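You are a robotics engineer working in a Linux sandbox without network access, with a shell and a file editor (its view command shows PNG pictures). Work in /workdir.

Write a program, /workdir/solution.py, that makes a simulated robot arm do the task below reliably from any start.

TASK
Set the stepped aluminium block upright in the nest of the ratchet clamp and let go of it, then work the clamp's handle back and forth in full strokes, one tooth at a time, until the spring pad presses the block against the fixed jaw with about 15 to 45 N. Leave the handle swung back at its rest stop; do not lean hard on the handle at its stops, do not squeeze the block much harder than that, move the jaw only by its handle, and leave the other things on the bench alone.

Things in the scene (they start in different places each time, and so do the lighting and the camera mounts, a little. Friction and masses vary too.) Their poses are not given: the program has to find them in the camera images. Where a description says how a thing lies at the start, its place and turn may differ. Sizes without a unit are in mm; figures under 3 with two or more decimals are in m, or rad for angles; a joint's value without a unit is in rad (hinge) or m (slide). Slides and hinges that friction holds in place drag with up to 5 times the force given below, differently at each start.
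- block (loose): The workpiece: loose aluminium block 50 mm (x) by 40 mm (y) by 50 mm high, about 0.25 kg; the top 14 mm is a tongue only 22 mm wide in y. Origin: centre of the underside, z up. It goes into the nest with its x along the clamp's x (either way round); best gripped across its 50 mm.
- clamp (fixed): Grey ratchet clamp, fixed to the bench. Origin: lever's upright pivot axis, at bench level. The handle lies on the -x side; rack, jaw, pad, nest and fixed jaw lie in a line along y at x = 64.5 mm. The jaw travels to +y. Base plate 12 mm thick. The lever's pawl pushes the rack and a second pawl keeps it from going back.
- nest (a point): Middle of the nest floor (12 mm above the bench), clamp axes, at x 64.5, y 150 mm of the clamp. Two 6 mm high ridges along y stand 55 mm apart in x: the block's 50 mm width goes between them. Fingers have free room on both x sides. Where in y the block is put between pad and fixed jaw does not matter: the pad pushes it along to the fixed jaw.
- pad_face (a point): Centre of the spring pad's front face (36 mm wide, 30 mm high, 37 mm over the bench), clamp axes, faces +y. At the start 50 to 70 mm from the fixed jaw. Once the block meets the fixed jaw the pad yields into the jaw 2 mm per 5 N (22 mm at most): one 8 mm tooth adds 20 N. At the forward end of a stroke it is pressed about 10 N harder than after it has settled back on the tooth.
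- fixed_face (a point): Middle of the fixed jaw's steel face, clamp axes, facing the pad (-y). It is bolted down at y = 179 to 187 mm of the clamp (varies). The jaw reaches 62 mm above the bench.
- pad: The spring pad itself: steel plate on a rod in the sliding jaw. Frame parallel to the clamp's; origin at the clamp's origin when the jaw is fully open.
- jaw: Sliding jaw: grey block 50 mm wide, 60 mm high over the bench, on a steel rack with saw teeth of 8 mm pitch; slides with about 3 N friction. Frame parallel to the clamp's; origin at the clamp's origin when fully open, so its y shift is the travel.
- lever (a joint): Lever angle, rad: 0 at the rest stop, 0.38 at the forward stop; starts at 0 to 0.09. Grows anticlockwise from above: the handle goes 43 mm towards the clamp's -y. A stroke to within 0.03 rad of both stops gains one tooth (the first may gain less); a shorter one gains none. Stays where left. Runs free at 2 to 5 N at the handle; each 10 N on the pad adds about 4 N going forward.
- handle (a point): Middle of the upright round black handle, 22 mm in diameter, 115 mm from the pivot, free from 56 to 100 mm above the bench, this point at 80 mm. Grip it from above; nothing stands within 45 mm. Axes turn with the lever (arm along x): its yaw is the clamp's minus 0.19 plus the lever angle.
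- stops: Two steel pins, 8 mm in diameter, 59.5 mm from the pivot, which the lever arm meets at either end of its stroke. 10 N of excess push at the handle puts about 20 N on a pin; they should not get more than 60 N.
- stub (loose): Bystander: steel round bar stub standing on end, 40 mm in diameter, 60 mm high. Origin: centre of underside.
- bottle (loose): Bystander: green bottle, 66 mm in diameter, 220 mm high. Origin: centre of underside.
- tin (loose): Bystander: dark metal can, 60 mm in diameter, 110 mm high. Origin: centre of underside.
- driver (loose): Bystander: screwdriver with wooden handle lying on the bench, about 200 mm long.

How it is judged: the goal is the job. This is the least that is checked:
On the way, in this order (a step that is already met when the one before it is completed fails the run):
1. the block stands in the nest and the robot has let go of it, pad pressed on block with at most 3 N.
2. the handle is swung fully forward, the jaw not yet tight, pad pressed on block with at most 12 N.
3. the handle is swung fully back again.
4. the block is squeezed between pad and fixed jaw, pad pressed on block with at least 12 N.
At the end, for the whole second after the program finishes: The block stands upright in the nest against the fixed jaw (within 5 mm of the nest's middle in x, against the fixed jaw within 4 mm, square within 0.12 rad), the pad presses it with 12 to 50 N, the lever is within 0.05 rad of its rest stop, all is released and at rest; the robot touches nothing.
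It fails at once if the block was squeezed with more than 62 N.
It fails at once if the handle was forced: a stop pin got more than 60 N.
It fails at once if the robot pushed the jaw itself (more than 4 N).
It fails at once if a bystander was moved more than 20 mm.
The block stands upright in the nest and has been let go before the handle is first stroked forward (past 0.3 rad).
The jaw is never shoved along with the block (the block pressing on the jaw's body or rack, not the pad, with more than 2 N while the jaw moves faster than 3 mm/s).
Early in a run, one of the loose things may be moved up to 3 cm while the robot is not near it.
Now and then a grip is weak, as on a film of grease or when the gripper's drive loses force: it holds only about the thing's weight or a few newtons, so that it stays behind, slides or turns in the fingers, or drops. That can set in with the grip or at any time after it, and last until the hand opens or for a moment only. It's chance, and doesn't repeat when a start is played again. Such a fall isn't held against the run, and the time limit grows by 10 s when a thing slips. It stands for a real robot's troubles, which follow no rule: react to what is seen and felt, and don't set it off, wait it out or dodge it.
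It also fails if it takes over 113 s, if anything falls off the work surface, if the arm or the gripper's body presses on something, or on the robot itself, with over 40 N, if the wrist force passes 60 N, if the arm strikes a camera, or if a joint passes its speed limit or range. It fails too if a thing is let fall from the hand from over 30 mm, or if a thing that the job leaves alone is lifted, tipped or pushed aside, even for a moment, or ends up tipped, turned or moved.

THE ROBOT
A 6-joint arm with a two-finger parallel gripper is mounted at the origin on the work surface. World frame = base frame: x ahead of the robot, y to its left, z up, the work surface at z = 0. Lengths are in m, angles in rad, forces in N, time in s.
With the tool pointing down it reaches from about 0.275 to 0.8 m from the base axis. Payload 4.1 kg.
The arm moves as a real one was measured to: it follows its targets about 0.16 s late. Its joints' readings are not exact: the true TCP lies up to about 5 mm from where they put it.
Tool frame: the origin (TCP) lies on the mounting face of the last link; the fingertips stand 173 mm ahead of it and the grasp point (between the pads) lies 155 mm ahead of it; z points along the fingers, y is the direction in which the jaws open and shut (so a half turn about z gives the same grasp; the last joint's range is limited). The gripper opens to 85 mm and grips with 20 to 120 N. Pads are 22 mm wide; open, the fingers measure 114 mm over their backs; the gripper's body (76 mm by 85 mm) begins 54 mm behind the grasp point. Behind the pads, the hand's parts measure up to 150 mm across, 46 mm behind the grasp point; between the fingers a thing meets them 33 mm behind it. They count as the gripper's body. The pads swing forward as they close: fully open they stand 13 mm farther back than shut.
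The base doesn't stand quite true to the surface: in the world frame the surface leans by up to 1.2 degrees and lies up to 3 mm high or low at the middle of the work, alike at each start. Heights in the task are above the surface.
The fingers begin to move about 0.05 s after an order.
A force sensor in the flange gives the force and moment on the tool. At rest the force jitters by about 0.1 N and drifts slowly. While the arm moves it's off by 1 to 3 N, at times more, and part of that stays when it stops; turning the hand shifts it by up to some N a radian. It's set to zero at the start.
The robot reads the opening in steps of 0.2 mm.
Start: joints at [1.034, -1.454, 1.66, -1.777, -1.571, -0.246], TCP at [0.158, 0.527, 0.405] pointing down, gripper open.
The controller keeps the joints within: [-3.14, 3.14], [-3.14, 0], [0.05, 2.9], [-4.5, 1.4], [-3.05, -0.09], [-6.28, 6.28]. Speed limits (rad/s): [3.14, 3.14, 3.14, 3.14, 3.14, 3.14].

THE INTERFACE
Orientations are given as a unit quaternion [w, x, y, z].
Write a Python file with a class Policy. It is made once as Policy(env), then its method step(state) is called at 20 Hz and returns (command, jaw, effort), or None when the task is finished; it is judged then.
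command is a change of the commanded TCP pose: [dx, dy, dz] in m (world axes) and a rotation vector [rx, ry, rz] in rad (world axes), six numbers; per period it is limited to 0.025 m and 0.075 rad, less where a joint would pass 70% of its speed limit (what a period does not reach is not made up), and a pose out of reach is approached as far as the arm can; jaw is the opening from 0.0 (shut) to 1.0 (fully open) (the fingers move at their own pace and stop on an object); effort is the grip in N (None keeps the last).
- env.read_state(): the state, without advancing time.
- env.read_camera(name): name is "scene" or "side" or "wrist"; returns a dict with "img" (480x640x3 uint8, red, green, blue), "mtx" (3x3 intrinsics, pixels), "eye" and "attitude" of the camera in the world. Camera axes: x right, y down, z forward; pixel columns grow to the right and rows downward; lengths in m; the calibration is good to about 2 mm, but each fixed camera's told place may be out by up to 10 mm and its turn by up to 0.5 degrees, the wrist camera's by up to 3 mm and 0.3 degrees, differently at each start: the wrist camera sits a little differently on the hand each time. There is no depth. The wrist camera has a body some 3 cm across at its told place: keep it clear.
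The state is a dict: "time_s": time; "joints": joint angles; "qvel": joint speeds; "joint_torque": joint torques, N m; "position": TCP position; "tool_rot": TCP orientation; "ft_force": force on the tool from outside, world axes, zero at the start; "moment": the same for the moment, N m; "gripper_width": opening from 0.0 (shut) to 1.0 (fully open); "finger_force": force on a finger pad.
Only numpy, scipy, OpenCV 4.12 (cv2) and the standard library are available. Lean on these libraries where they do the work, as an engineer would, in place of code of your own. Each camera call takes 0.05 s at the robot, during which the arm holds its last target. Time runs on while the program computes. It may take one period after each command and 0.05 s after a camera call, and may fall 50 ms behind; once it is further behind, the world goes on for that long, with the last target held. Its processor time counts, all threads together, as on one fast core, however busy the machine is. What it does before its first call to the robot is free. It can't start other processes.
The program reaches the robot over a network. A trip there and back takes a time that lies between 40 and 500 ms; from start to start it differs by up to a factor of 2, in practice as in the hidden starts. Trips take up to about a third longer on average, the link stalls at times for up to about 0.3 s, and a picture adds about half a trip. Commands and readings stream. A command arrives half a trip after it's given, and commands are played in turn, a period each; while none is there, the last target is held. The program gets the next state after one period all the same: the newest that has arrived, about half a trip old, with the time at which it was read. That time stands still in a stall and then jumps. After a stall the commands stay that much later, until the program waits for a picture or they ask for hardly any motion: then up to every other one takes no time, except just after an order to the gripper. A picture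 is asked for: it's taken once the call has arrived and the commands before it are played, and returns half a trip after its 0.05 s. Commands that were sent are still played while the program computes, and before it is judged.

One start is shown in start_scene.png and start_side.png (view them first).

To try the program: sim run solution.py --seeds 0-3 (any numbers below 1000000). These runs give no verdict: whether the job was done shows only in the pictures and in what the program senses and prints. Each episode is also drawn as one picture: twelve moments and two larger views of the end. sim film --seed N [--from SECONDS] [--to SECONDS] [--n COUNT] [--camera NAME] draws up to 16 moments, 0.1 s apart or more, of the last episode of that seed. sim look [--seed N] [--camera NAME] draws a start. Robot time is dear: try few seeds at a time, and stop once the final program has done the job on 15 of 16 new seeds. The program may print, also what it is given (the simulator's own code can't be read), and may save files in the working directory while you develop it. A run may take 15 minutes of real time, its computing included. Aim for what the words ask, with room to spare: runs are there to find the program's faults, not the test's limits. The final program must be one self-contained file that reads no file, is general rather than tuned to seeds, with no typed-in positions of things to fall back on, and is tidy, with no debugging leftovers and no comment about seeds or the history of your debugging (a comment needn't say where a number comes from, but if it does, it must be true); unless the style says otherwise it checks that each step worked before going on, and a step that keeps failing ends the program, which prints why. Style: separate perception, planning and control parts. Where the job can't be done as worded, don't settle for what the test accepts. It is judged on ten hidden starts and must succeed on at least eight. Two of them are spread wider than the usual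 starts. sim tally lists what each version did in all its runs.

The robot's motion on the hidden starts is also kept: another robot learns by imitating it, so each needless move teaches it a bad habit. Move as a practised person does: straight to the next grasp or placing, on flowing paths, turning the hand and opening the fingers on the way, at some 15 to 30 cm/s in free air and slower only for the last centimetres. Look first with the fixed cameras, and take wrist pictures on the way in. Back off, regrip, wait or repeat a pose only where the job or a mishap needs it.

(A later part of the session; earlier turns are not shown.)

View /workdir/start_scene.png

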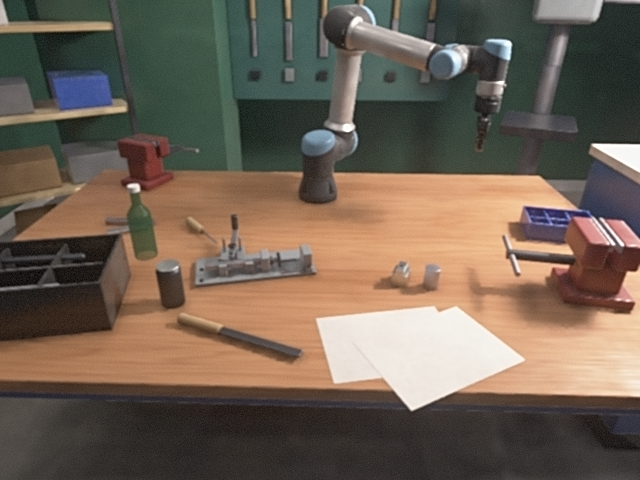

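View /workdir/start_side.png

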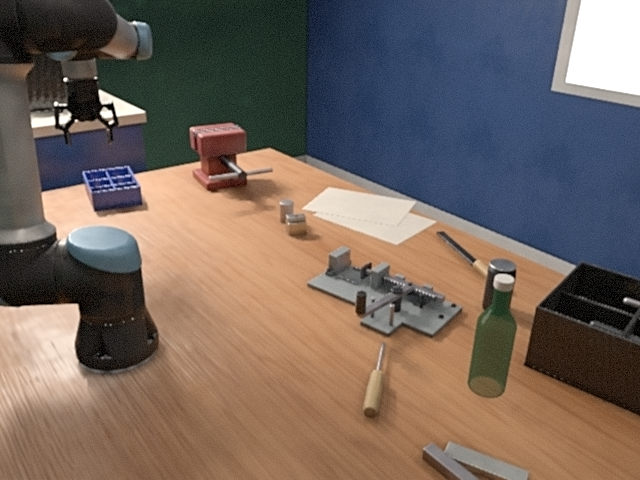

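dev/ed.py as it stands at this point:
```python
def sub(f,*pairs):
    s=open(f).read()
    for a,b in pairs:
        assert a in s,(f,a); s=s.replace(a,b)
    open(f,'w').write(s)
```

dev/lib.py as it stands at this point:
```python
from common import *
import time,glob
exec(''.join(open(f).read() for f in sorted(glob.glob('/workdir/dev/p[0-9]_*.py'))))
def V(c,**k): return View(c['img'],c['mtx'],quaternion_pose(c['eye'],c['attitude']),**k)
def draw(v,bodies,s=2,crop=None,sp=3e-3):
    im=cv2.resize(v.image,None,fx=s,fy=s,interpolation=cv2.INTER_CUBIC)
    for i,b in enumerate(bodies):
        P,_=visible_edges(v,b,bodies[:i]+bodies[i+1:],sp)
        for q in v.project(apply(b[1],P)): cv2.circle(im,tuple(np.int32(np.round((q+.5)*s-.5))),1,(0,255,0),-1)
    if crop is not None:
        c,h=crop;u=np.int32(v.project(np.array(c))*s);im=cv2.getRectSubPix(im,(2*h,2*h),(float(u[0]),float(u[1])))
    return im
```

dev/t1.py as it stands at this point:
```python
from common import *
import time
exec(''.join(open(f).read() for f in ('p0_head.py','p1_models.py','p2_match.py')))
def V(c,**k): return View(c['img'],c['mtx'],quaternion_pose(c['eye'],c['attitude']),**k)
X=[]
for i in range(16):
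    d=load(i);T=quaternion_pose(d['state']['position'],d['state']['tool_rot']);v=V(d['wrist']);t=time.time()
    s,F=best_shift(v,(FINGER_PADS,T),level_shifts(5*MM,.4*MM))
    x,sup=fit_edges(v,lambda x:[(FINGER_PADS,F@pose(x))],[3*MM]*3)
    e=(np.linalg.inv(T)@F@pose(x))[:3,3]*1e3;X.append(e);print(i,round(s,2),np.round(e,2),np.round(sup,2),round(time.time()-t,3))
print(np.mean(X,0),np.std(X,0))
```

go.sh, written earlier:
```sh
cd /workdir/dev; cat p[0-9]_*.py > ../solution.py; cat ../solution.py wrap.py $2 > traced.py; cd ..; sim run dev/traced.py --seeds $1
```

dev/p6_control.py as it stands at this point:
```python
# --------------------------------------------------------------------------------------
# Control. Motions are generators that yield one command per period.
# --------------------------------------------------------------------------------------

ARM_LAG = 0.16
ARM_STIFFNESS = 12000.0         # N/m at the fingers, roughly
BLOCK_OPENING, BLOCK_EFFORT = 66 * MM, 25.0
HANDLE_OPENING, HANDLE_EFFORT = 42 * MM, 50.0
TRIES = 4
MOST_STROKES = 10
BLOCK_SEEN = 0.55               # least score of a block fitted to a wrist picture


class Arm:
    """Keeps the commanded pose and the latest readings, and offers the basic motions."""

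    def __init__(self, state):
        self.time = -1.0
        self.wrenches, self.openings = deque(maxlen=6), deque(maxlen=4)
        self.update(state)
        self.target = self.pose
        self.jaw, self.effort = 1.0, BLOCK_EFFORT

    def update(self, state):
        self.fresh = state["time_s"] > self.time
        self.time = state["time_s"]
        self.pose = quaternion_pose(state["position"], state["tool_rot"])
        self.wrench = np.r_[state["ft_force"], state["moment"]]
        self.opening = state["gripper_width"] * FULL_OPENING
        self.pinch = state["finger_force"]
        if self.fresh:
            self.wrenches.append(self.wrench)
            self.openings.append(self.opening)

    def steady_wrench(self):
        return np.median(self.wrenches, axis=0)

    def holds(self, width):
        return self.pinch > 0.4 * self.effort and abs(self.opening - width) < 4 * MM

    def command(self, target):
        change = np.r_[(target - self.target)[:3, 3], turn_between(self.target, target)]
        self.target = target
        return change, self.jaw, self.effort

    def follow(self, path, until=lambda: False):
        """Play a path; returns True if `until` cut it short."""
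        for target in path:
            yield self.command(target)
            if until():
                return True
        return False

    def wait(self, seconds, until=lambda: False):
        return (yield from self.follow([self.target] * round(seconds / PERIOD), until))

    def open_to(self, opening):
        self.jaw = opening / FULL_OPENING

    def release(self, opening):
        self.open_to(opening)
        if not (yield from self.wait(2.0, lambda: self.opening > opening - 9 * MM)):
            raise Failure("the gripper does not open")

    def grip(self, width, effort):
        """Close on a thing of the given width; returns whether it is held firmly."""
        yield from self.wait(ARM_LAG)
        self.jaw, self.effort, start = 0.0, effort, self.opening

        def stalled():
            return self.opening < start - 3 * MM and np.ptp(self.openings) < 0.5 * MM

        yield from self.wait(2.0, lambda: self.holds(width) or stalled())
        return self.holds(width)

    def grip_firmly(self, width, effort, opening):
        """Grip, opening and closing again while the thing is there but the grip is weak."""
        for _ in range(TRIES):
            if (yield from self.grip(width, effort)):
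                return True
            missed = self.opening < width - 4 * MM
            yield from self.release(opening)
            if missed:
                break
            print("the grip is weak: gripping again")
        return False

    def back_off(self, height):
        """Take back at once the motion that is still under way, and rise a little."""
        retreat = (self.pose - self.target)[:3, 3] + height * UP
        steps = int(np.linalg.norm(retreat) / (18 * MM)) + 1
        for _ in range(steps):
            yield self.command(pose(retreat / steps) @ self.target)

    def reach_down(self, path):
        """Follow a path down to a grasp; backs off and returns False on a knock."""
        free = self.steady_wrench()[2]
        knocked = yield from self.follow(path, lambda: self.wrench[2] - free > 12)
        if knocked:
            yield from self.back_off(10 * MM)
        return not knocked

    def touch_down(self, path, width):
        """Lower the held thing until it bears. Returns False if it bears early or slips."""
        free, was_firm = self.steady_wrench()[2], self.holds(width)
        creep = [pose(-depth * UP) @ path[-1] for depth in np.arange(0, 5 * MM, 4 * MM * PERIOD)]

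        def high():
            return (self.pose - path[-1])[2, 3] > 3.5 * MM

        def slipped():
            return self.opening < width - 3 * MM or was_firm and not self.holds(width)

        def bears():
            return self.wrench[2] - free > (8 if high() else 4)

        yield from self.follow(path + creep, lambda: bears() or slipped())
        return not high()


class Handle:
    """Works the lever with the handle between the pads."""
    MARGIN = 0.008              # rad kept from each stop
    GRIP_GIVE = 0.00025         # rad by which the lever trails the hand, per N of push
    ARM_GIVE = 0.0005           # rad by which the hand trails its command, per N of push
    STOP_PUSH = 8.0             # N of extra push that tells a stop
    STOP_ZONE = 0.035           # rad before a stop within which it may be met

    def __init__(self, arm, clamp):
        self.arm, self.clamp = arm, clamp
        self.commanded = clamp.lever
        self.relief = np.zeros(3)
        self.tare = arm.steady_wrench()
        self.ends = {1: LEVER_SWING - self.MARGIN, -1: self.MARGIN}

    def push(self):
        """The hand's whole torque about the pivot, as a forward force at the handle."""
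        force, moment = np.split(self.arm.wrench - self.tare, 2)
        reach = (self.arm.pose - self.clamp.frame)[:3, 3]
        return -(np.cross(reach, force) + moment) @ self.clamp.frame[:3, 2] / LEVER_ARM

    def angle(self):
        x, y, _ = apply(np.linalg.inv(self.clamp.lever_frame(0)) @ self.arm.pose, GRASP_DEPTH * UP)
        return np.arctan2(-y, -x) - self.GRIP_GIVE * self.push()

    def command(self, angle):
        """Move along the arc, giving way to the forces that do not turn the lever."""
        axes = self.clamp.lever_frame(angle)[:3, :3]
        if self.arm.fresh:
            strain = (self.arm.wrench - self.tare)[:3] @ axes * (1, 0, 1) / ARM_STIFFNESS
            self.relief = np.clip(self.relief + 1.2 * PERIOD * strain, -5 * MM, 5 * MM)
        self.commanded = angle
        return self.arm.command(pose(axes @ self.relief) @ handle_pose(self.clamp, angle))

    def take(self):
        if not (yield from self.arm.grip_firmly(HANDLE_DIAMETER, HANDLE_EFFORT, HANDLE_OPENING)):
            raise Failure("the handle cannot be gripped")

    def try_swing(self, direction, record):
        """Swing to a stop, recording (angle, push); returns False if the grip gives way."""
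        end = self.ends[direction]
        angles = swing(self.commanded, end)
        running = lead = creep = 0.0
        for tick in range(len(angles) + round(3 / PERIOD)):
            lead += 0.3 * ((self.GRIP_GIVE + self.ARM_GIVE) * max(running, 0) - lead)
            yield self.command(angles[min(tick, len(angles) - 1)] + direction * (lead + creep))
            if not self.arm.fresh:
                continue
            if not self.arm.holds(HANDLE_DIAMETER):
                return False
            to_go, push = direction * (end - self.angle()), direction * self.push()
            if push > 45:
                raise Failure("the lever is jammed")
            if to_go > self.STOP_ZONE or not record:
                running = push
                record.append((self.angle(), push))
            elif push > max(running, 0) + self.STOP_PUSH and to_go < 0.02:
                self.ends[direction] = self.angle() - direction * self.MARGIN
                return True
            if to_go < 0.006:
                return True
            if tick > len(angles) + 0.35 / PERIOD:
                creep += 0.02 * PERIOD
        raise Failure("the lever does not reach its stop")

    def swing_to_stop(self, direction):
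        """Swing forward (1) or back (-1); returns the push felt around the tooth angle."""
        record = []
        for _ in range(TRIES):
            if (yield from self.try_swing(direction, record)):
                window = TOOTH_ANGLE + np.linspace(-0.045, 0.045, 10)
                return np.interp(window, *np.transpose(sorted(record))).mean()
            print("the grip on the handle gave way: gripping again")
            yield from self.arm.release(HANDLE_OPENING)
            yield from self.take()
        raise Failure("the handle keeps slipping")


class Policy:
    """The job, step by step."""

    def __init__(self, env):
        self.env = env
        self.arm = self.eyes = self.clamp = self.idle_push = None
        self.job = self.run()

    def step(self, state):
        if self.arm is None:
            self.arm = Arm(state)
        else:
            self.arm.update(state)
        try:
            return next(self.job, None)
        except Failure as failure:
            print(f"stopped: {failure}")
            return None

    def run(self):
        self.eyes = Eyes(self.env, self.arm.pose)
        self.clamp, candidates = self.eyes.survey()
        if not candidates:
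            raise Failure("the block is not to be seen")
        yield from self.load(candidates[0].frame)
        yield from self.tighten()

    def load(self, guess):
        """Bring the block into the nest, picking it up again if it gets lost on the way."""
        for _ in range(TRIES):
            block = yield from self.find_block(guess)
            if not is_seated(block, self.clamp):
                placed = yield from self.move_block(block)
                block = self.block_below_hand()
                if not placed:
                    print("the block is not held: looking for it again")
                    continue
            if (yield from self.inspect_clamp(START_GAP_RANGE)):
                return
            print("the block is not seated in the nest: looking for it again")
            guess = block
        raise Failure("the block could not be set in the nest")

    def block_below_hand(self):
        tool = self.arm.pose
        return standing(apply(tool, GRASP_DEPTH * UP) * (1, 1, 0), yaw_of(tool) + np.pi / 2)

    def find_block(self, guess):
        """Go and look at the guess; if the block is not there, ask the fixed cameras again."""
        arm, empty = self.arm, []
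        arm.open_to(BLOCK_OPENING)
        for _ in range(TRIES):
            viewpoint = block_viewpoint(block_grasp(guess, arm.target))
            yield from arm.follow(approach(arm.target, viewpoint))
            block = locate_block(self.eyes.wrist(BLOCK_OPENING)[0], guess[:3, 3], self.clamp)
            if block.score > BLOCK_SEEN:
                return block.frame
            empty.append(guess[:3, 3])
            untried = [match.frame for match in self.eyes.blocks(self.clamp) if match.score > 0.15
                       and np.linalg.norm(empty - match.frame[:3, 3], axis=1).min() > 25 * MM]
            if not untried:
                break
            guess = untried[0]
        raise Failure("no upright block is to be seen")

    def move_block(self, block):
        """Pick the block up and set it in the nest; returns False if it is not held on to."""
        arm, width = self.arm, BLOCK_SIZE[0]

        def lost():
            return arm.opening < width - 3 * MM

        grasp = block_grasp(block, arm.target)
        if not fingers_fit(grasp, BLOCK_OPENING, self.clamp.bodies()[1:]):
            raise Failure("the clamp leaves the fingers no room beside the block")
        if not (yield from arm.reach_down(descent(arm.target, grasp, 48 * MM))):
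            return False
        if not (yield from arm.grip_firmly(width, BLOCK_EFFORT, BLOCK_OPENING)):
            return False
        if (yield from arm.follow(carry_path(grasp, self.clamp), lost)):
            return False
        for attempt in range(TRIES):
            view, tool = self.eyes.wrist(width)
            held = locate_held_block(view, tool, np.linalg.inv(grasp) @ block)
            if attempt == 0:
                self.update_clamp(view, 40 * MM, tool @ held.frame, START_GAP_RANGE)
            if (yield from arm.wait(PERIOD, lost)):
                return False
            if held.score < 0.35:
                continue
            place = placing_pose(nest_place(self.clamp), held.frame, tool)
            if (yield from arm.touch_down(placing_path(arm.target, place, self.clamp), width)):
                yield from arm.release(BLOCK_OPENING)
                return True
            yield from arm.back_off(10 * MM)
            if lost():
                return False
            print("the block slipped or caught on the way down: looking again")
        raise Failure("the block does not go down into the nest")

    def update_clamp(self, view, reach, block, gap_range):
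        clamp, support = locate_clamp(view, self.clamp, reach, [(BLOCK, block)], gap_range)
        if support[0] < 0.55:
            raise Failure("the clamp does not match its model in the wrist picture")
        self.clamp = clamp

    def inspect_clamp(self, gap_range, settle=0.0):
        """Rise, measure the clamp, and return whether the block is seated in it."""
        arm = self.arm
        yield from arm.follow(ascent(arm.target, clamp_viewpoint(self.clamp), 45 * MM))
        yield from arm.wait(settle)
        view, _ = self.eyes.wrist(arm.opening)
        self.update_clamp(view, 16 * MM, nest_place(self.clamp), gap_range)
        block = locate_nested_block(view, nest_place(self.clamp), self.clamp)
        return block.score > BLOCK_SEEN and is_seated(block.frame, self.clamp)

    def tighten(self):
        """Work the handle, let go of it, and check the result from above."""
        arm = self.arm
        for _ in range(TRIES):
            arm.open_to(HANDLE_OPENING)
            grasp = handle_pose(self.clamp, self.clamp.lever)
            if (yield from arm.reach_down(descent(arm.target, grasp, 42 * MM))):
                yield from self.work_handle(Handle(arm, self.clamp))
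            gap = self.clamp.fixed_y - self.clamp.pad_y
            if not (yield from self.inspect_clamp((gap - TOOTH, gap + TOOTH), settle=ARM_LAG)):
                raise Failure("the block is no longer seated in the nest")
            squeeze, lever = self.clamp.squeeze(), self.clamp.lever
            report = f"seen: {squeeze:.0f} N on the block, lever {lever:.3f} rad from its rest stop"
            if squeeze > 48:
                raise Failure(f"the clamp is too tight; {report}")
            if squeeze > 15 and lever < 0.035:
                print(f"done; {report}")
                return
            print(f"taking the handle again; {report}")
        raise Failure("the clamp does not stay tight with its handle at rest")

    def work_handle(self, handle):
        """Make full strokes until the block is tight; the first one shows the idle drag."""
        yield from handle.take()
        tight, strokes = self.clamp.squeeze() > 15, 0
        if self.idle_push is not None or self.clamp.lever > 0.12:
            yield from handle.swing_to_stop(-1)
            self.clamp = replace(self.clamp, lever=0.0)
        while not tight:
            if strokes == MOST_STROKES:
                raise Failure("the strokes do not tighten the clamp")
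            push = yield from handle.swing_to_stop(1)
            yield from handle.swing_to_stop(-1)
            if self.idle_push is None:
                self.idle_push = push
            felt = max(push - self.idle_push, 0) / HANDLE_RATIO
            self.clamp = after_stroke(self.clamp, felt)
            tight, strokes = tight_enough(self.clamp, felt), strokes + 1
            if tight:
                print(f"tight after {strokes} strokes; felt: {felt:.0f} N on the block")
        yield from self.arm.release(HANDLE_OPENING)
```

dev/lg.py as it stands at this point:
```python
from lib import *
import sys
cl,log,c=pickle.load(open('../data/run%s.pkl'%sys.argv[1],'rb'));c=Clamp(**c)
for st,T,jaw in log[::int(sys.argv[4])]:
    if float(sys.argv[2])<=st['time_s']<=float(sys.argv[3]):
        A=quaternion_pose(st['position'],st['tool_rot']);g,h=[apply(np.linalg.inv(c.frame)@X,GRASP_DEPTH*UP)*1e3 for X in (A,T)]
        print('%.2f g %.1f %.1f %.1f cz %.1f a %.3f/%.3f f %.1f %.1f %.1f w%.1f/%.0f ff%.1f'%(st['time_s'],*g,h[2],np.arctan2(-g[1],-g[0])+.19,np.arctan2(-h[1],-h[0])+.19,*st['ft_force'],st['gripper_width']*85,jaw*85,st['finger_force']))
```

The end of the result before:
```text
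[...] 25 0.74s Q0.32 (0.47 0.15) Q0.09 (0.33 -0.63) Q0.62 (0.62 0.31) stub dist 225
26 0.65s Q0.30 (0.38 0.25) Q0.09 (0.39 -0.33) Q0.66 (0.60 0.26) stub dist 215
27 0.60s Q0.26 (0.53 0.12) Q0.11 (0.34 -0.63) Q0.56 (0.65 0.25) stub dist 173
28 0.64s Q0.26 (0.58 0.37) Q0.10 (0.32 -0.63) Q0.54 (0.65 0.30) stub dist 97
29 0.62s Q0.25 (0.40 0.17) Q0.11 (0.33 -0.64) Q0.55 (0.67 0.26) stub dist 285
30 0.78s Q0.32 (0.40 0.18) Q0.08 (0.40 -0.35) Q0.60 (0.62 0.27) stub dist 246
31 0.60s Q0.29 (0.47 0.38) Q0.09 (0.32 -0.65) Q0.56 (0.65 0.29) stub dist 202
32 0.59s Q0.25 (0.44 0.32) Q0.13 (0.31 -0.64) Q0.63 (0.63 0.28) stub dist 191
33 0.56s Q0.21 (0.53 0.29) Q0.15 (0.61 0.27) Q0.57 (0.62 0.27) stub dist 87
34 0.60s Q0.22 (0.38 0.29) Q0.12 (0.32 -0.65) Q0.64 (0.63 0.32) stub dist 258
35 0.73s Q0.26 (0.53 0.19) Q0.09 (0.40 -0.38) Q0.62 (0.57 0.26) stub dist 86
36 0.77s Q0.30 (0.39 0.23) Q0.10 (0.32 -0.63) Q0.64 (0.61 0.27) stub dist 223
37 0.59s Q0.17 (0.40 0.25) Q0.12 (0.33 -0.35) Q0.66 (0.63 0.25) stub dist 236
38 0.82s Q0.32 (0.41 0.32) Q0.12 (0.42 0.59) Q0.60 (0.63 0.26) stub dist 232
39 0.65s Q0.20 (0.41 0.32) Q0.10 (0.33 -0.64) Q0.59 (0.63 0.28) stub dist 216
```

```bash
cd /workdir/dev; python3 - <<'E'
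from ed import sub
sub('p6_control.py',('''            if not is_seated(block, self.clamp):
                placed = yield from self.move_block(block)
                block = self.block_below_hand()
                if not placed:
                    print("the block is not held: looking for it again")
                    continue
            if (yield from self.inspect_clamp(START_GAP_RANGE)):
                return
            print("the block is not seated in the nest: looking for it again")
            guess = block
''','''            if not (is_seated(block, self.clamp) or (yield from self.move_block(block))):
                print("the block is not held: looking for it again")
                guess = self.block_below_hand()
            elif not (yield from self.inspect_clamp(START_GAP_RANGE)):
                print("the block is not seated in the nest: looking for it again")
                guess = nest_place(self.clamp)
            else:
                return
'''),("66 * MM, 25.0","63 * MM, 25.0"))
E
cat > inj.tpl <<'E'

_Q=Policy
class Policy(_Q):
    n=None
    def step(s,st):
        r=_Q.step(s,st)
        if r is None: return r
        if s.n is None and st['finger_force']>10 and abs(st['gripper_width']*85-WID)<4: s.n=0
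        if s.n is not None:
            s.n+=1
            if T0<=s.n<T0+DUR:
                if s.n==T0: print('  INJECT',st['time_s'],np.round(apply(np.linalg.inv(s.clamp.frame)@s.arm.target,GRASP_DEPTH*UP)*1e3))
                return r[0],(WID+EX)/85,r[2]
        return r
E
cat > inj.sh <<'E'
# seed width start duration extra
(echo "WID,T0,DUR,EX=$2,$3,$4,$5"; cat inj.tpl) > inj.py; bash go.sh $1 inj.py
E
bash inj.sh 15 50 1 12 2; bash inj.sh 16 50 28 4 2; bash inj.sh 17 50 42 4 2;  bash inj.sh 8 22 125 5 8
```

```text
seed 15: ran (30.4 s, 0.88 s of it while the program computed)
  peaks (forces smoothed over 0.04 s; joint_speed as a share of its limit): {'wrist_N': 11.4, 'joint_speed': 0.37}
  printed:
      [3.7] locate_block 0.75 [524.8 195.6  -2.3] d[6. 6.] yaw 0.25 up 1.000
      INJECT 5.3417 [-154.  302.   31.]
    the block is not held: looking for it again
      [6.8] locate_block 0.76 [524.  197.6  -2.2] d[-10.  16.] yaw 0.26 up 1.000
      [10.4] locate_held_block 0.71 [-0.8  0.  -1.1] -0.001
      [10.4] locate_clamp [0.74 0.62 0.   0.   0.  ] d[ 6.2 -1.7  3.2] z3.2 n[-0.021  0.005] fix 179.2 pad 132.5 lev 0.000
      [15.4] locate_clamp [0.84 0.49 0.63 0.5  0.63] d[-2.   0.5 -0.4] z2.8 n[-0.02   0.005] fix 180.8 pad 125.2 lev 0.073
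      [15.4] locate_nested_block 0.76 [ 1.4 -0.4 -1.4] yaw 0.004
    tight after 4 strokes; felt: 28 N on the block
      [28.6] locate_clamp [0.92 0.47 0.86 0.89 0.93] d[ 1.5  1.1 -0.4] z2.3 n[-0.021  0.005] fix 180.9 pad 151.9 lev 0.017
      [28.6] locate_nested_block 0.72 [ 1.6  5.7 -2.3] yaw -0.029
    done; seen: 28 N on the block, lever 0.017 rad from its rest stop
      saved run 14
seed 15 drawn, picture: /workdir/pics/film_57_15.png
1 run
seed 16: ran (31.87 s, 1.12 s of it while the program computed)
  peaks (forces smoothed over 0.04 s; joint_speed as a share of its limit): {'wrist_N': 15.73, 'joint_speed': 0.36}
  printed:
      [3.4] locate_block 0.76 [383.4 251.9  -3.5] d[-17. -12.] yaw 3.12 up 1.000
      INJECT 6.5583 [-99. 240. 117.]
    the block is not held: looking for it again
      [7.8] locate_block 0.75 [527.   98.9  -2.8] d[-35.  26.] yaw 3.04 up 1.000
      [11.1] locate_held_block 0.73 [ 0.6  0.  -2.2] -0.003
      [11.1] locate_clamp [0.85 0.71 0.   0.   0.  ] d[-11.7  -5.2   3.2] z3.2 n[-0.021  0.005] fix 178.9 pad 131.8 lev 0.000
      [16.1] locate_clamp [0.87 0.76 0.8  0.89 0.71] d[-0.8 -0.6 -0.8] z2.6 n[-0.021  0.006] fix 179.3 pad 125.7 lev 0.083
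      [16.1] locate_nested_block 0.83 [ 1.2  1.4 -1.9] yaw 0.008
    tight after 4 strokes; felt: 32 N on the block
      [30.0] locate_clamp [0.92 0.8  0.79 0.93 0.81] d[ 0.  -0.2 -0.3] z2.4 n[-0.021  0.006] fix 179.6 pad 152.1 lev 0.012
      [30.0] locate_nested_block 0.81 [ 1.3  5.6 -0.8] yaw -0.011
    done; seen: 31 N on the block, lever 0.012 rad from its rest stop
      saved run 15
seed 16 drawn, picture: /workdir/pics/film_58_16.png
1 run
seed 17: ran (38.64 s, 1.24 s of it while the program computed)
  peaks (forces smoothed over 0.04 s; joint_speed as a share of its limit): {'wrist_N': 12.79, 'joint_speed': 0.39}
  printed:
      [3.8] locate_block 0.75 [ 5.600e+02  2.478e+02 -3.000e-01] d[6. 9.] yaw 3.05 up 1.000
      [7.5] locate_held_block 0.73 [-0.4  0.  -0.7] -0.005
      [7.5] locate_clamp [0.9  0.68 0.   0.   0.  ] d[ 6.2 -0.7  3.6] z3.6 n[-0.021  0.005] fix 180.2 pad 133.2 lev 0.000
      INJECT 8.3167 [  9. 156. 111.]
    the block slipped or caught on the way down: looking again
      [8.9] locate_held_block 0.44 [11.8 -0.   4.3] 0.265
    the block is not held: looking for it again
      [9.7] locate_block 0.71 [603.  -60.   11.3] d[-19.  -8.] yaw 2.22 up 1.000
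    the block is not held: looking for it again
      [13.7] locate_block 0.81 [603.9 -61.7  10.7] d[ 1. -2.] yaw 2.22 up 0.999
      [17.1] locate_held_block 0.76 [ 0.   0.  -2.6] -0.034
      [17.1] locate_clamp [0.93 0.48 0.   0.   0.  ] d[-0.  -0.8  0.1] z3.8 n[-0.021  0.005] fix 181.1 pad 133.9 lev 0.000
      [22.1] locate_clamp [0.92 0.78 0.84 0.89 1.  ] d[ 0.2 -2.3 -0.5] z3.4 n[-0.022  0.007] fix 181.9 pad 120.9 lev 0.039
      [22.1] locate_nested_block 0.83 [ 1.3  0.9 -1.8] yaw -0.010
    tight after 4 strokes; felt: 26 N on the block
      [36.7] locate_clamp [0.94 0.92 0.9  0.86 0.92] d[-0.  -0.2 -0.5] z3.0 n[-0.021  0.007] fix 182.4 pad 152.2 lev 0.007
      [36.7] locate_nested_block 0.76 [ 1.3  5.7 -1.2] yaw -0.011
    done; seen: 25 N on the block, lever 0.007 rad from its rest stop
      saved run 16
seed 17 drawn, picture: /workdir/pics/film_59_17.png
1 run
seed 8: ran (25.49 s, 0.87 s of it while the program computed)
  peaks (forces smoothed over 0.04 s; joint_speed as a share of its limit): {'wrist_N': 16.42, 'joint_speed': 0.38}
  printed:
      [3.3] locate_block 0.81 [458.4 248.4  -3.9] d[ 5. 23.] yaw 2.79 up 1.000
      [6.8] locate_held_block 0.75 [ 1.3 -0.  -2.4] -0.001
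      [6.8] locate_clamp [0.87 0.62 0.   0.   0.  ] d[-4.9  9.3  1.7] z1.8 n[-0.021  0.005] fix 180.8 pad 133.9 lev 0.000
      [11.7] locate_clamp [0.88 0.66 0.87 0.82 0.97] d[-0.2 -2.7 -0.8] z1.3 n[-0.02   0.007] fix 182.6 pad 128.9 lev 0.040
      [11.7] locate_nested_block 0.83 [ 1.6 -0.2 -0.7] yaw -0.005
      INJECT 19.925 [-113.  -22.   85.]
    the grip on the handle gave way: gripping again
    tight after 3 strokes; felt: 24 N on the block
      [23.7] locate_clamp [0.89 0.74 0.93 0.93 0.99] d[ 0.3  0.4 -0.2] z1.2 n[-0.02   0.007] fix 182.5 pad 152.2 lev 0.006
      [23.7] locate_nested_block 0.80 [ 1.4  5.4 -0.2] yaw -0.013
    done; seen: 24 N on the block, lever 0.006 rad from its rest stop
      saved run 17
seed 8 drawn, picture: /workdir/pics/film_60_8.png
1 run
```

```bash
cd /workdir/dev; python3 lg.py 16 10.8 13.7 2; echo; python3 lg.py 17 7.8 10 2; python3 - <<'E'
from lib import *
ims=[]
cl,log,_=pickle.load(open('../data/run14.pkl','rb'))
for n,v,r in cl:
    if n=='locate_clamp': c=Clamp(**r[0]); ims.append(draw(View(*v),c.bodies()[:2] if r[1][2]==0 else c.bodies(),1.5))
cl,log,_=pickle.load(open('../data/run16.pkl','rb'))
n,v,r=[x for x in cl if x[0]=='locate_block'][1];ims.append(draw(View(*v),[(BLOCK,r[1])],1.5))
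save('a',grid(ims,2))
E
```

View /workdir/pics/a.png

```text
10.86 g -3.9 147.4 114.0 cz 102.8 a -1.354/-1.288 f -0.1 -1.1 0.3 w63.0/63 ff0.0
10.95 g -6.4 148.2 112.1 cz 99.6 a -1.338/-1.279 f -0.5 0.6 1.0 w63.0/63 ff0.0
11.07 g -9.2 149.0 109.4 cz 95.9 a -1.319/-1.273 f 1.0 1.0 1.2 w63.0/63 ff0.0
11.16 g -11.2 149.6 107.0 cz 92.1 a -1.306/-1.268 f 1.0 0.2 0.5 w63.0/63 ff0.0
11.26 g -13.0 150.2 104.3 cz 87.9 a -1.295/-1.266 f 0.7 0.7 0.6 w63.0/63 ff0.0
11.36 g -14.5 150.7 101.2 cz 82.1 a -1.285/-1.266 f 1.5 -0.8 0.7 w63.0/63 ff0.0
11.46 g -15.7 151.1 97.7 cz 68.9 a -1.277/-1.266 f 1.8 -0.3 1.1 w63.0/63 ff0.0
11.56 g -16.6 151.3 94.0 cz 53.4 a -1.272/-1.266 f 1.1 -0.2 1.4 w63.0/63 ff0.0
11.66 g -17.1 151.5 90.1 cz 45.1 a -1.269/-1.266 f 1.2 -1.7 1.2 w63.0/63 ff0.0
11.75 g -17.2 151.5 85.2 cz 39.5 a -1.268/-1.266 f 2.2 -0.0 1.5 w63.0/63 ff0.0
11.86 g -17.1 151.6 74.5 cz 38.5 a -1.268/-1.266 f 2.3 0.1 2.2 w63.0/63 ff0.0
11.95 g -17.3 151.6 62.2 cz 38.5 a -1.267/-1.266 f 2.5 0.6 0.3 w63.0/63 ff0.0
12.06 g -17.5 151.7 50.5 cz 38.5 a -1.266/-1.266 f 2.3 -0.8 1.2 w63.0/0 ff0.0
12.16 g -17.5 151.7 43.5 cz 38.5 a -1.266/-1.266 f 2.5 -0.1 0.7 w63.0/0 ff0.0
12.26 g -17.6 151.7 40.0 cz 38.5 a -1.266/-1.266 f 2.0 0.3 0.8 w63.0/0 ff0.0
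12.35 g -17.5 151.7 39.0 cz 38.5 a -1.266/-1.266 f 2.3 -0.6 0.9 w59.5/0 ff0.0
12.46 g -17.3 151.7 38.8 cz 39.6 a -1.267/-1.266 f 2.0 -0.0 0.7 w49.4/0 ff27.7
12.56 g -17.3 151.7 38.8 cz 47.2 a -1.267/-1.267 f 0.5 0.7 4.8 w49.4/0 ff28.1
12.66 g -17.3 151.7 38.8 cz 62.5 a -1.267/-1.270 f 1.3 0.5 3.7 w49.4/0 ff27.9
12.76 g -17.4 151.7 38.6 cz 84.2 a -1.267/-1.275 f 1.9 0.1 1.4 w49.7/0 ff8.2
12.85 g -17.5 151.7 39.1 cz 101.0 a -1.266/-1.281 f 2.8 -0.3 -0.5 w49.7/0 ff8.0
12.96 g -17.5 151.7 43.8 cz 111.3 a -1.266/-1.286 f 2.2 -0.0 -1.2 w49.7/0 ff7.1
13.04 g -17.3 151.7 52.4 cz 118.8 a -1.267/-1.292 f 2.4 0.9 -0.2 w49.7/0 ff5.2
13.16 g -16.4 151.6 72.0 cz 122.7 a -1.273/-1.299 f 2.1 -0.0 -0.0 w49.4/0 ff7.2
13.25 g -15.5 151.6 88.6 cz 121.8 a -1.279/-1.281 f 2.0 -0.8 1.3 w40.1/63 ff0.0
13.35 g -14.7 151.7 102.6 cz 120.4 a -1.284/-1.250 f 2.2 -0.1 -0.1 w24.3/63 ff0.0
13.46 g -13.9 152.0 113.2 cz 118.8 a -1.290/-1.215 f 1.8 0.1 1.5 w6.9/63 ff0.0
13.54 g -13.2 152.3 118.5 cz 117.5 a -1.294/-1.186 f 1.2 -0.3 0.9 w2.7/63 ff0.0
13.65 g -13.9 151.6 121.2 cz 116.7 a -1.289/-1.185 f 1.7 0.5 0.4 w18.5/63 ff0.0

7.87 g 24.8 154.5 112.6 cz 82.7 a -1.540/-1.771 f 2.7 -0.2 -1.2 w49.4/0 ff26.6
7.97 g 40.1 155.7 109.4 cz 70.8 a -1.633/-1.772 f 3.1 -0.9 -0.6 w49.4/0 ff26.6
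8.07 g 52.5 156.2 102.7 cz 59.0 a -1.705/-1.772 f 3.6 -0.7 -1.1 w49.4/0 ff26.6
8.18 g 60.4 156.4 90.9 cz 48.8 a -1.749/-1.772 f 2.8 -1.4 -1.2 w49.4/0 ff26.6
8.27 g 63.1 156.6 80.0 cz 44.9 a -1.764/-1.772 f 3.8 -1.0 -1.5 w49.4/0 ff26.6
8.37 g 64.2 156.6 68.2 cz 42.0 a -1.770/-1.772 f 3.2 -0.3 -2.3 w49.4/0 ff26.6
8.47 g 64.4 156.7 57.5 cz 39.6 a -1.771/-1.772 f 3.9 -0.4 -2.4 w49.4/0 ff26.6
8.57 g 64.5 156.7 49.3 cz 39.4 a -1.771/-1.772 f 2.9 -1.7 -2.3 w49.4/0 ff26.6
8.67 g 64.5 156.7 45.1 cz 39.0 a -1.771/-1.772 f 3.6 -0.7 -2.0 w49.4/0 ff26.6
8.76 g 64.5 156.7 42.0 cz 38.6 a -1.771/-1.772 f 3.4 0.1 -1.7 w49.4/0 ff26.6
8.88 g 64.5 156.7 40.0 cz 38.2 a -1.771/-1.772 f 3.6 -0.2 -1.7 w49.4/0 ff26.6
8.97 g 64.5 156.7 39.3 cz 37.8 a -1.771/-1.772 f 3.8 -0.6 -1.4 w49.4/0 ff26.6
9.07 g 64.5 156.7 38.8 cz 37.4 a -1.771/-1.772 f 3.7 -0.6 -1.4 w49.4/0 ff26.6
9.18 g 64.7 156.7 38.6 cz 37.2 a -1.773/-1.772 f 2.6 -1.1 4.2 w49.4/63 ff27.2
9.28 g 64.9 156.6 38.6 cz 37.2 a -1.774/-1.772 f 1.6 -0.2 9.4 w49.4/63 ff27.7
9.37 g 65.1 156.6 38.5 cz 37.2 a -1.775/-1.772 f 0.9 -0.8 14.1 w49.4/63 ff28.3
9.47 g 64.7 156.7 37.7 cz 38.2 a -1.773/-1.772 f 2.7 -0.5 -0.5 w57.7/63 ff0.0
9.55 g 64.6 156.7 37.3 cz 46.0 a -1.772/-1.773 f 2.8 -0.0 -0.1 w63.0/63 ff0.0
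9.67 g 64.6 156.7 37.2 cz 61.5 a -1.772/-1.773 f 3.1 -0.6 -0.2 w63.0/63 ff0.0
9.78 g 64.6 156.7 37.6 cz 79.6 a -1.772/-1.769 f 3.0 -0.5 -0.2 w63.0/63 ff0.0
9.87 g 64.5 156.6 40.9 cz 90.1 a -1.771/-1.763 f 2.9 -0.7 -1.0 w63.0/63 ff0.0
9.97 g 64.4 156.1 51.4 cz 97.9 a -1.772/-1.756 f 2.9 -1.3 -1.5 w63.0/63 ff0.0
```

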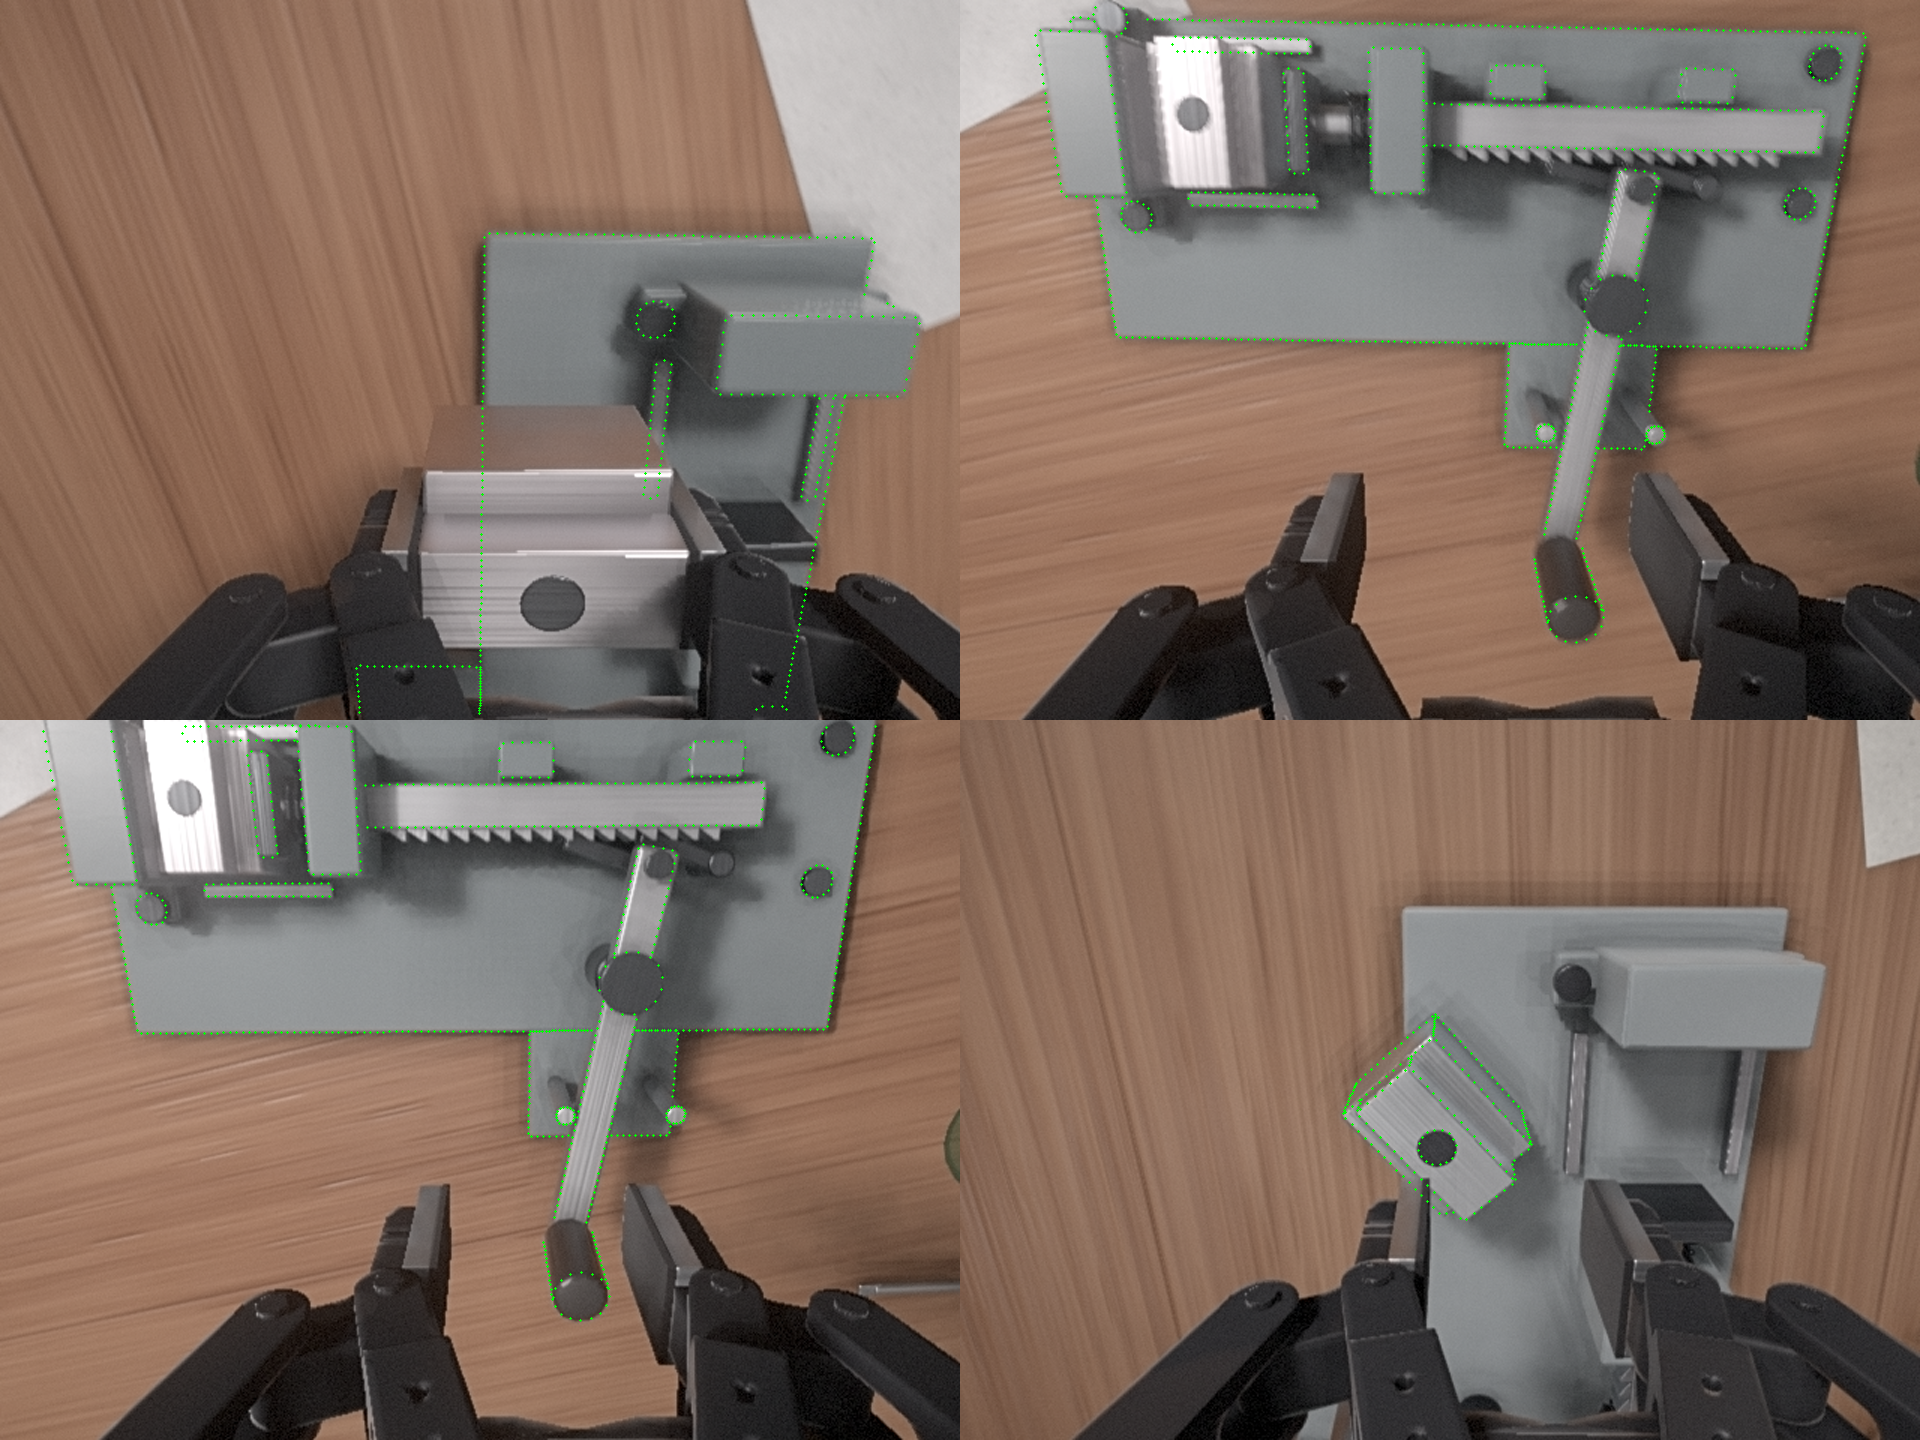

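```bash
cd /workdir/dev; export OMP_NUM_THREADS=1 OPENBLAS_NUM_THREADS=1; sed -i 's/range(16)/range(40)/' t1.py; python3 t1.py | awk 'NR>40 || NR%4==0'; cat > t6.py <<'E'
from lib import *
import os
d=load(0);MOUNT=np.linalg.inv(quaternion_pose(d['state']['position'],d['state']['tool_rot']))@V(d['wrist']).frame
for k in range(len([f for f in os.listdir('../data') if f.startswith('run')])):
    cl,log,c=pickle.load(open('../data/run%s.pkl'%k,'rb'))
    i=[j for j,x in enumerate(cl) if x[0]=='locate_held_block'][-1];n,v,r=cl[i];v=View(*v)
    # tool pose as the program had it: recover from start-picture calibration
    seeds=[1,3,2,4,8,6,5,7,10,9,12,11,13,14,15,16,17,8]
    if k>=len(seeds): break
    d=load(seeds[k]);me=wrist_mount_error(V(d['wrist']),quaternion_pose(d['state']['position'],d['state']['tool_rot']))
    tool=v.frame@np.linalg.inv(pose(me)@MOUNT)
    x,s=fit_edges(v,lambda x:[(BLOCK,tool@pose(x)@r[1])],[.003]*3,(4,2))
    c=Clamp(**[y for y in cl[i+2:] if y[0]=='locate_clamp'][0][2][0]);v2=View(*[y for y in cl[i+2:] if y[0]=='locate_clamp'][0][1]);c1=Clamp(**cl[i+1][2][0])
    b=locate_nested_block(v2,nest_place(c),c)
    print(k,np.round(me*1e3,1),'held y %.2f'%(x[1]*1e3),'placed',np.round(apply(np.linalg.inv(nest_place(c))@b.frame,(0,0,.05))*1e3,1),'nest est err',np.round((np.linalg.inv(nest_place(c))@nest_place(c1))[:3,3]*1e3,1))
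E
python3 t6.py
```

```text
3 0.62 [ 1.41  0.27 -1.34] [0.6] 0.038
7 0.62 [ 1.07 -0.68 -0.76] [0.61] 0.039
11 0.74 [-1.34  1.16  0.65] [0.73] 0.033
15 0.62 [ 2.08 -2.41 -1.7 ] [0.64] 0.032
19 0.66 [ 0.35 -1.36 -0.15] [0.6] 0.032
23 0.58 [ 0.45  0.41 -2.44] [0.58] 0.031
27 0.68 [1.45 1.97 1.01] [0.62] 0.032
31 0.65 [ 2.47  2.29 -0.5 ] [0.61] 0.035
35 0.73 [-0.81  0.93  1.7 ] [0.61] 0.035
39 0.77 [2.3  1.52 0.06] [0.61] 0.033
[ 0.87458824  0.17258778 -0.39121499] [1.31546951 1.1466934  1.17939836]
0 [-0.6  1.7  0.6] held y 0.11 placed [-0.1  1.7 48.3] nest est err [ 0.6 -0.3  0.4]
1 [-1.4 -0.3  1.3] held y 0.31 placed [ 0.2  0.9 49.1] nest est err [-0.2 -0.3  0.1]
2 [ 1.5 -0.8 -0.2] held y 0.00 placed [ 1.1  0.  48. ] nest est err [-0.2 -0.2 -1.4]
3 [-1.4 -0.6 -0.1] held y -0.17 placed [ 0.8  0.6 48.9] nest est err [ 0.1 -1.2 -0.2]
4 [-0.1  0.9  0.6] held y 0.19 placed [ 0.5 -1.4 49.1] nest est err [ 0.2 -0.7  1.1]
5 [-1.1 -1.   2.5] held y 0.16 placed [-0.4  1.8 47.9] nest est err [ 1.5 -2.5  1. ]
6 [-3.3 -1.  -0.9] held y 0.21 placed [ 0.4  1.6 48.2] nest est err [-0.4  0.8  0.7]
7 [-1.1  0.7  0.8] held y 0.29 placed [ 0.7  1.1 48. ] nest est err [ 0.8 -0.   1. ]
8 [ 0.9  1.7 -1.1] held y 0.24 placed [ 0.1  1.2 48.6] nest est err [-0.6 -0.3  0.2]
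9 [-1.3 -1.5  0.9] held y 0.18 placed [ 0.7  1.2 47.9] nest est err [-0.   0.6  0.1]
10 [-2.5 -0.   1.9] held y 0.01 placed [ 0.1 -0.2 48.5] nest est err [-0.6 -1.5 -0.7]
11 [ 1.3 -1.2 -0.7] held y 0.14 placed [ 1.6 -1.4 50.1] nest est err [ 1.7 -0.5  0.8]
12 [-1.3 -1.7  1.3] held y 0.13 placed [ 0.8  2.4 48.2] nest est err [-0.5  1.8 -0.2]
13 [-0.1 -1.   0.4] held y 0.12 placed [ 0.7  1.  46.5] nest est err [-0.2 -1.4  0.1]
14 [-2.1  2.4  1.7] held y -0.02 placed [ 1.4 -0.4 48.6] nest est err [ 2.1 -1.6  0.4]
15 [0.  0.3 1.6] held y 0.01 placed [ 1.2  1.4 48.1] nest est err [0.8 0.3 0.8]
16 [-2.6  0.4  1.8] held y 0.29 placed [ 1.3  0.9 48.2] nest est err [-0.3  1.5  0.6]
17 [-0.1  0.9  0.6] held y 0.14 placed [ 1.6 -0.2 49.3] nest est err [0.6 0.8 0.8]
```

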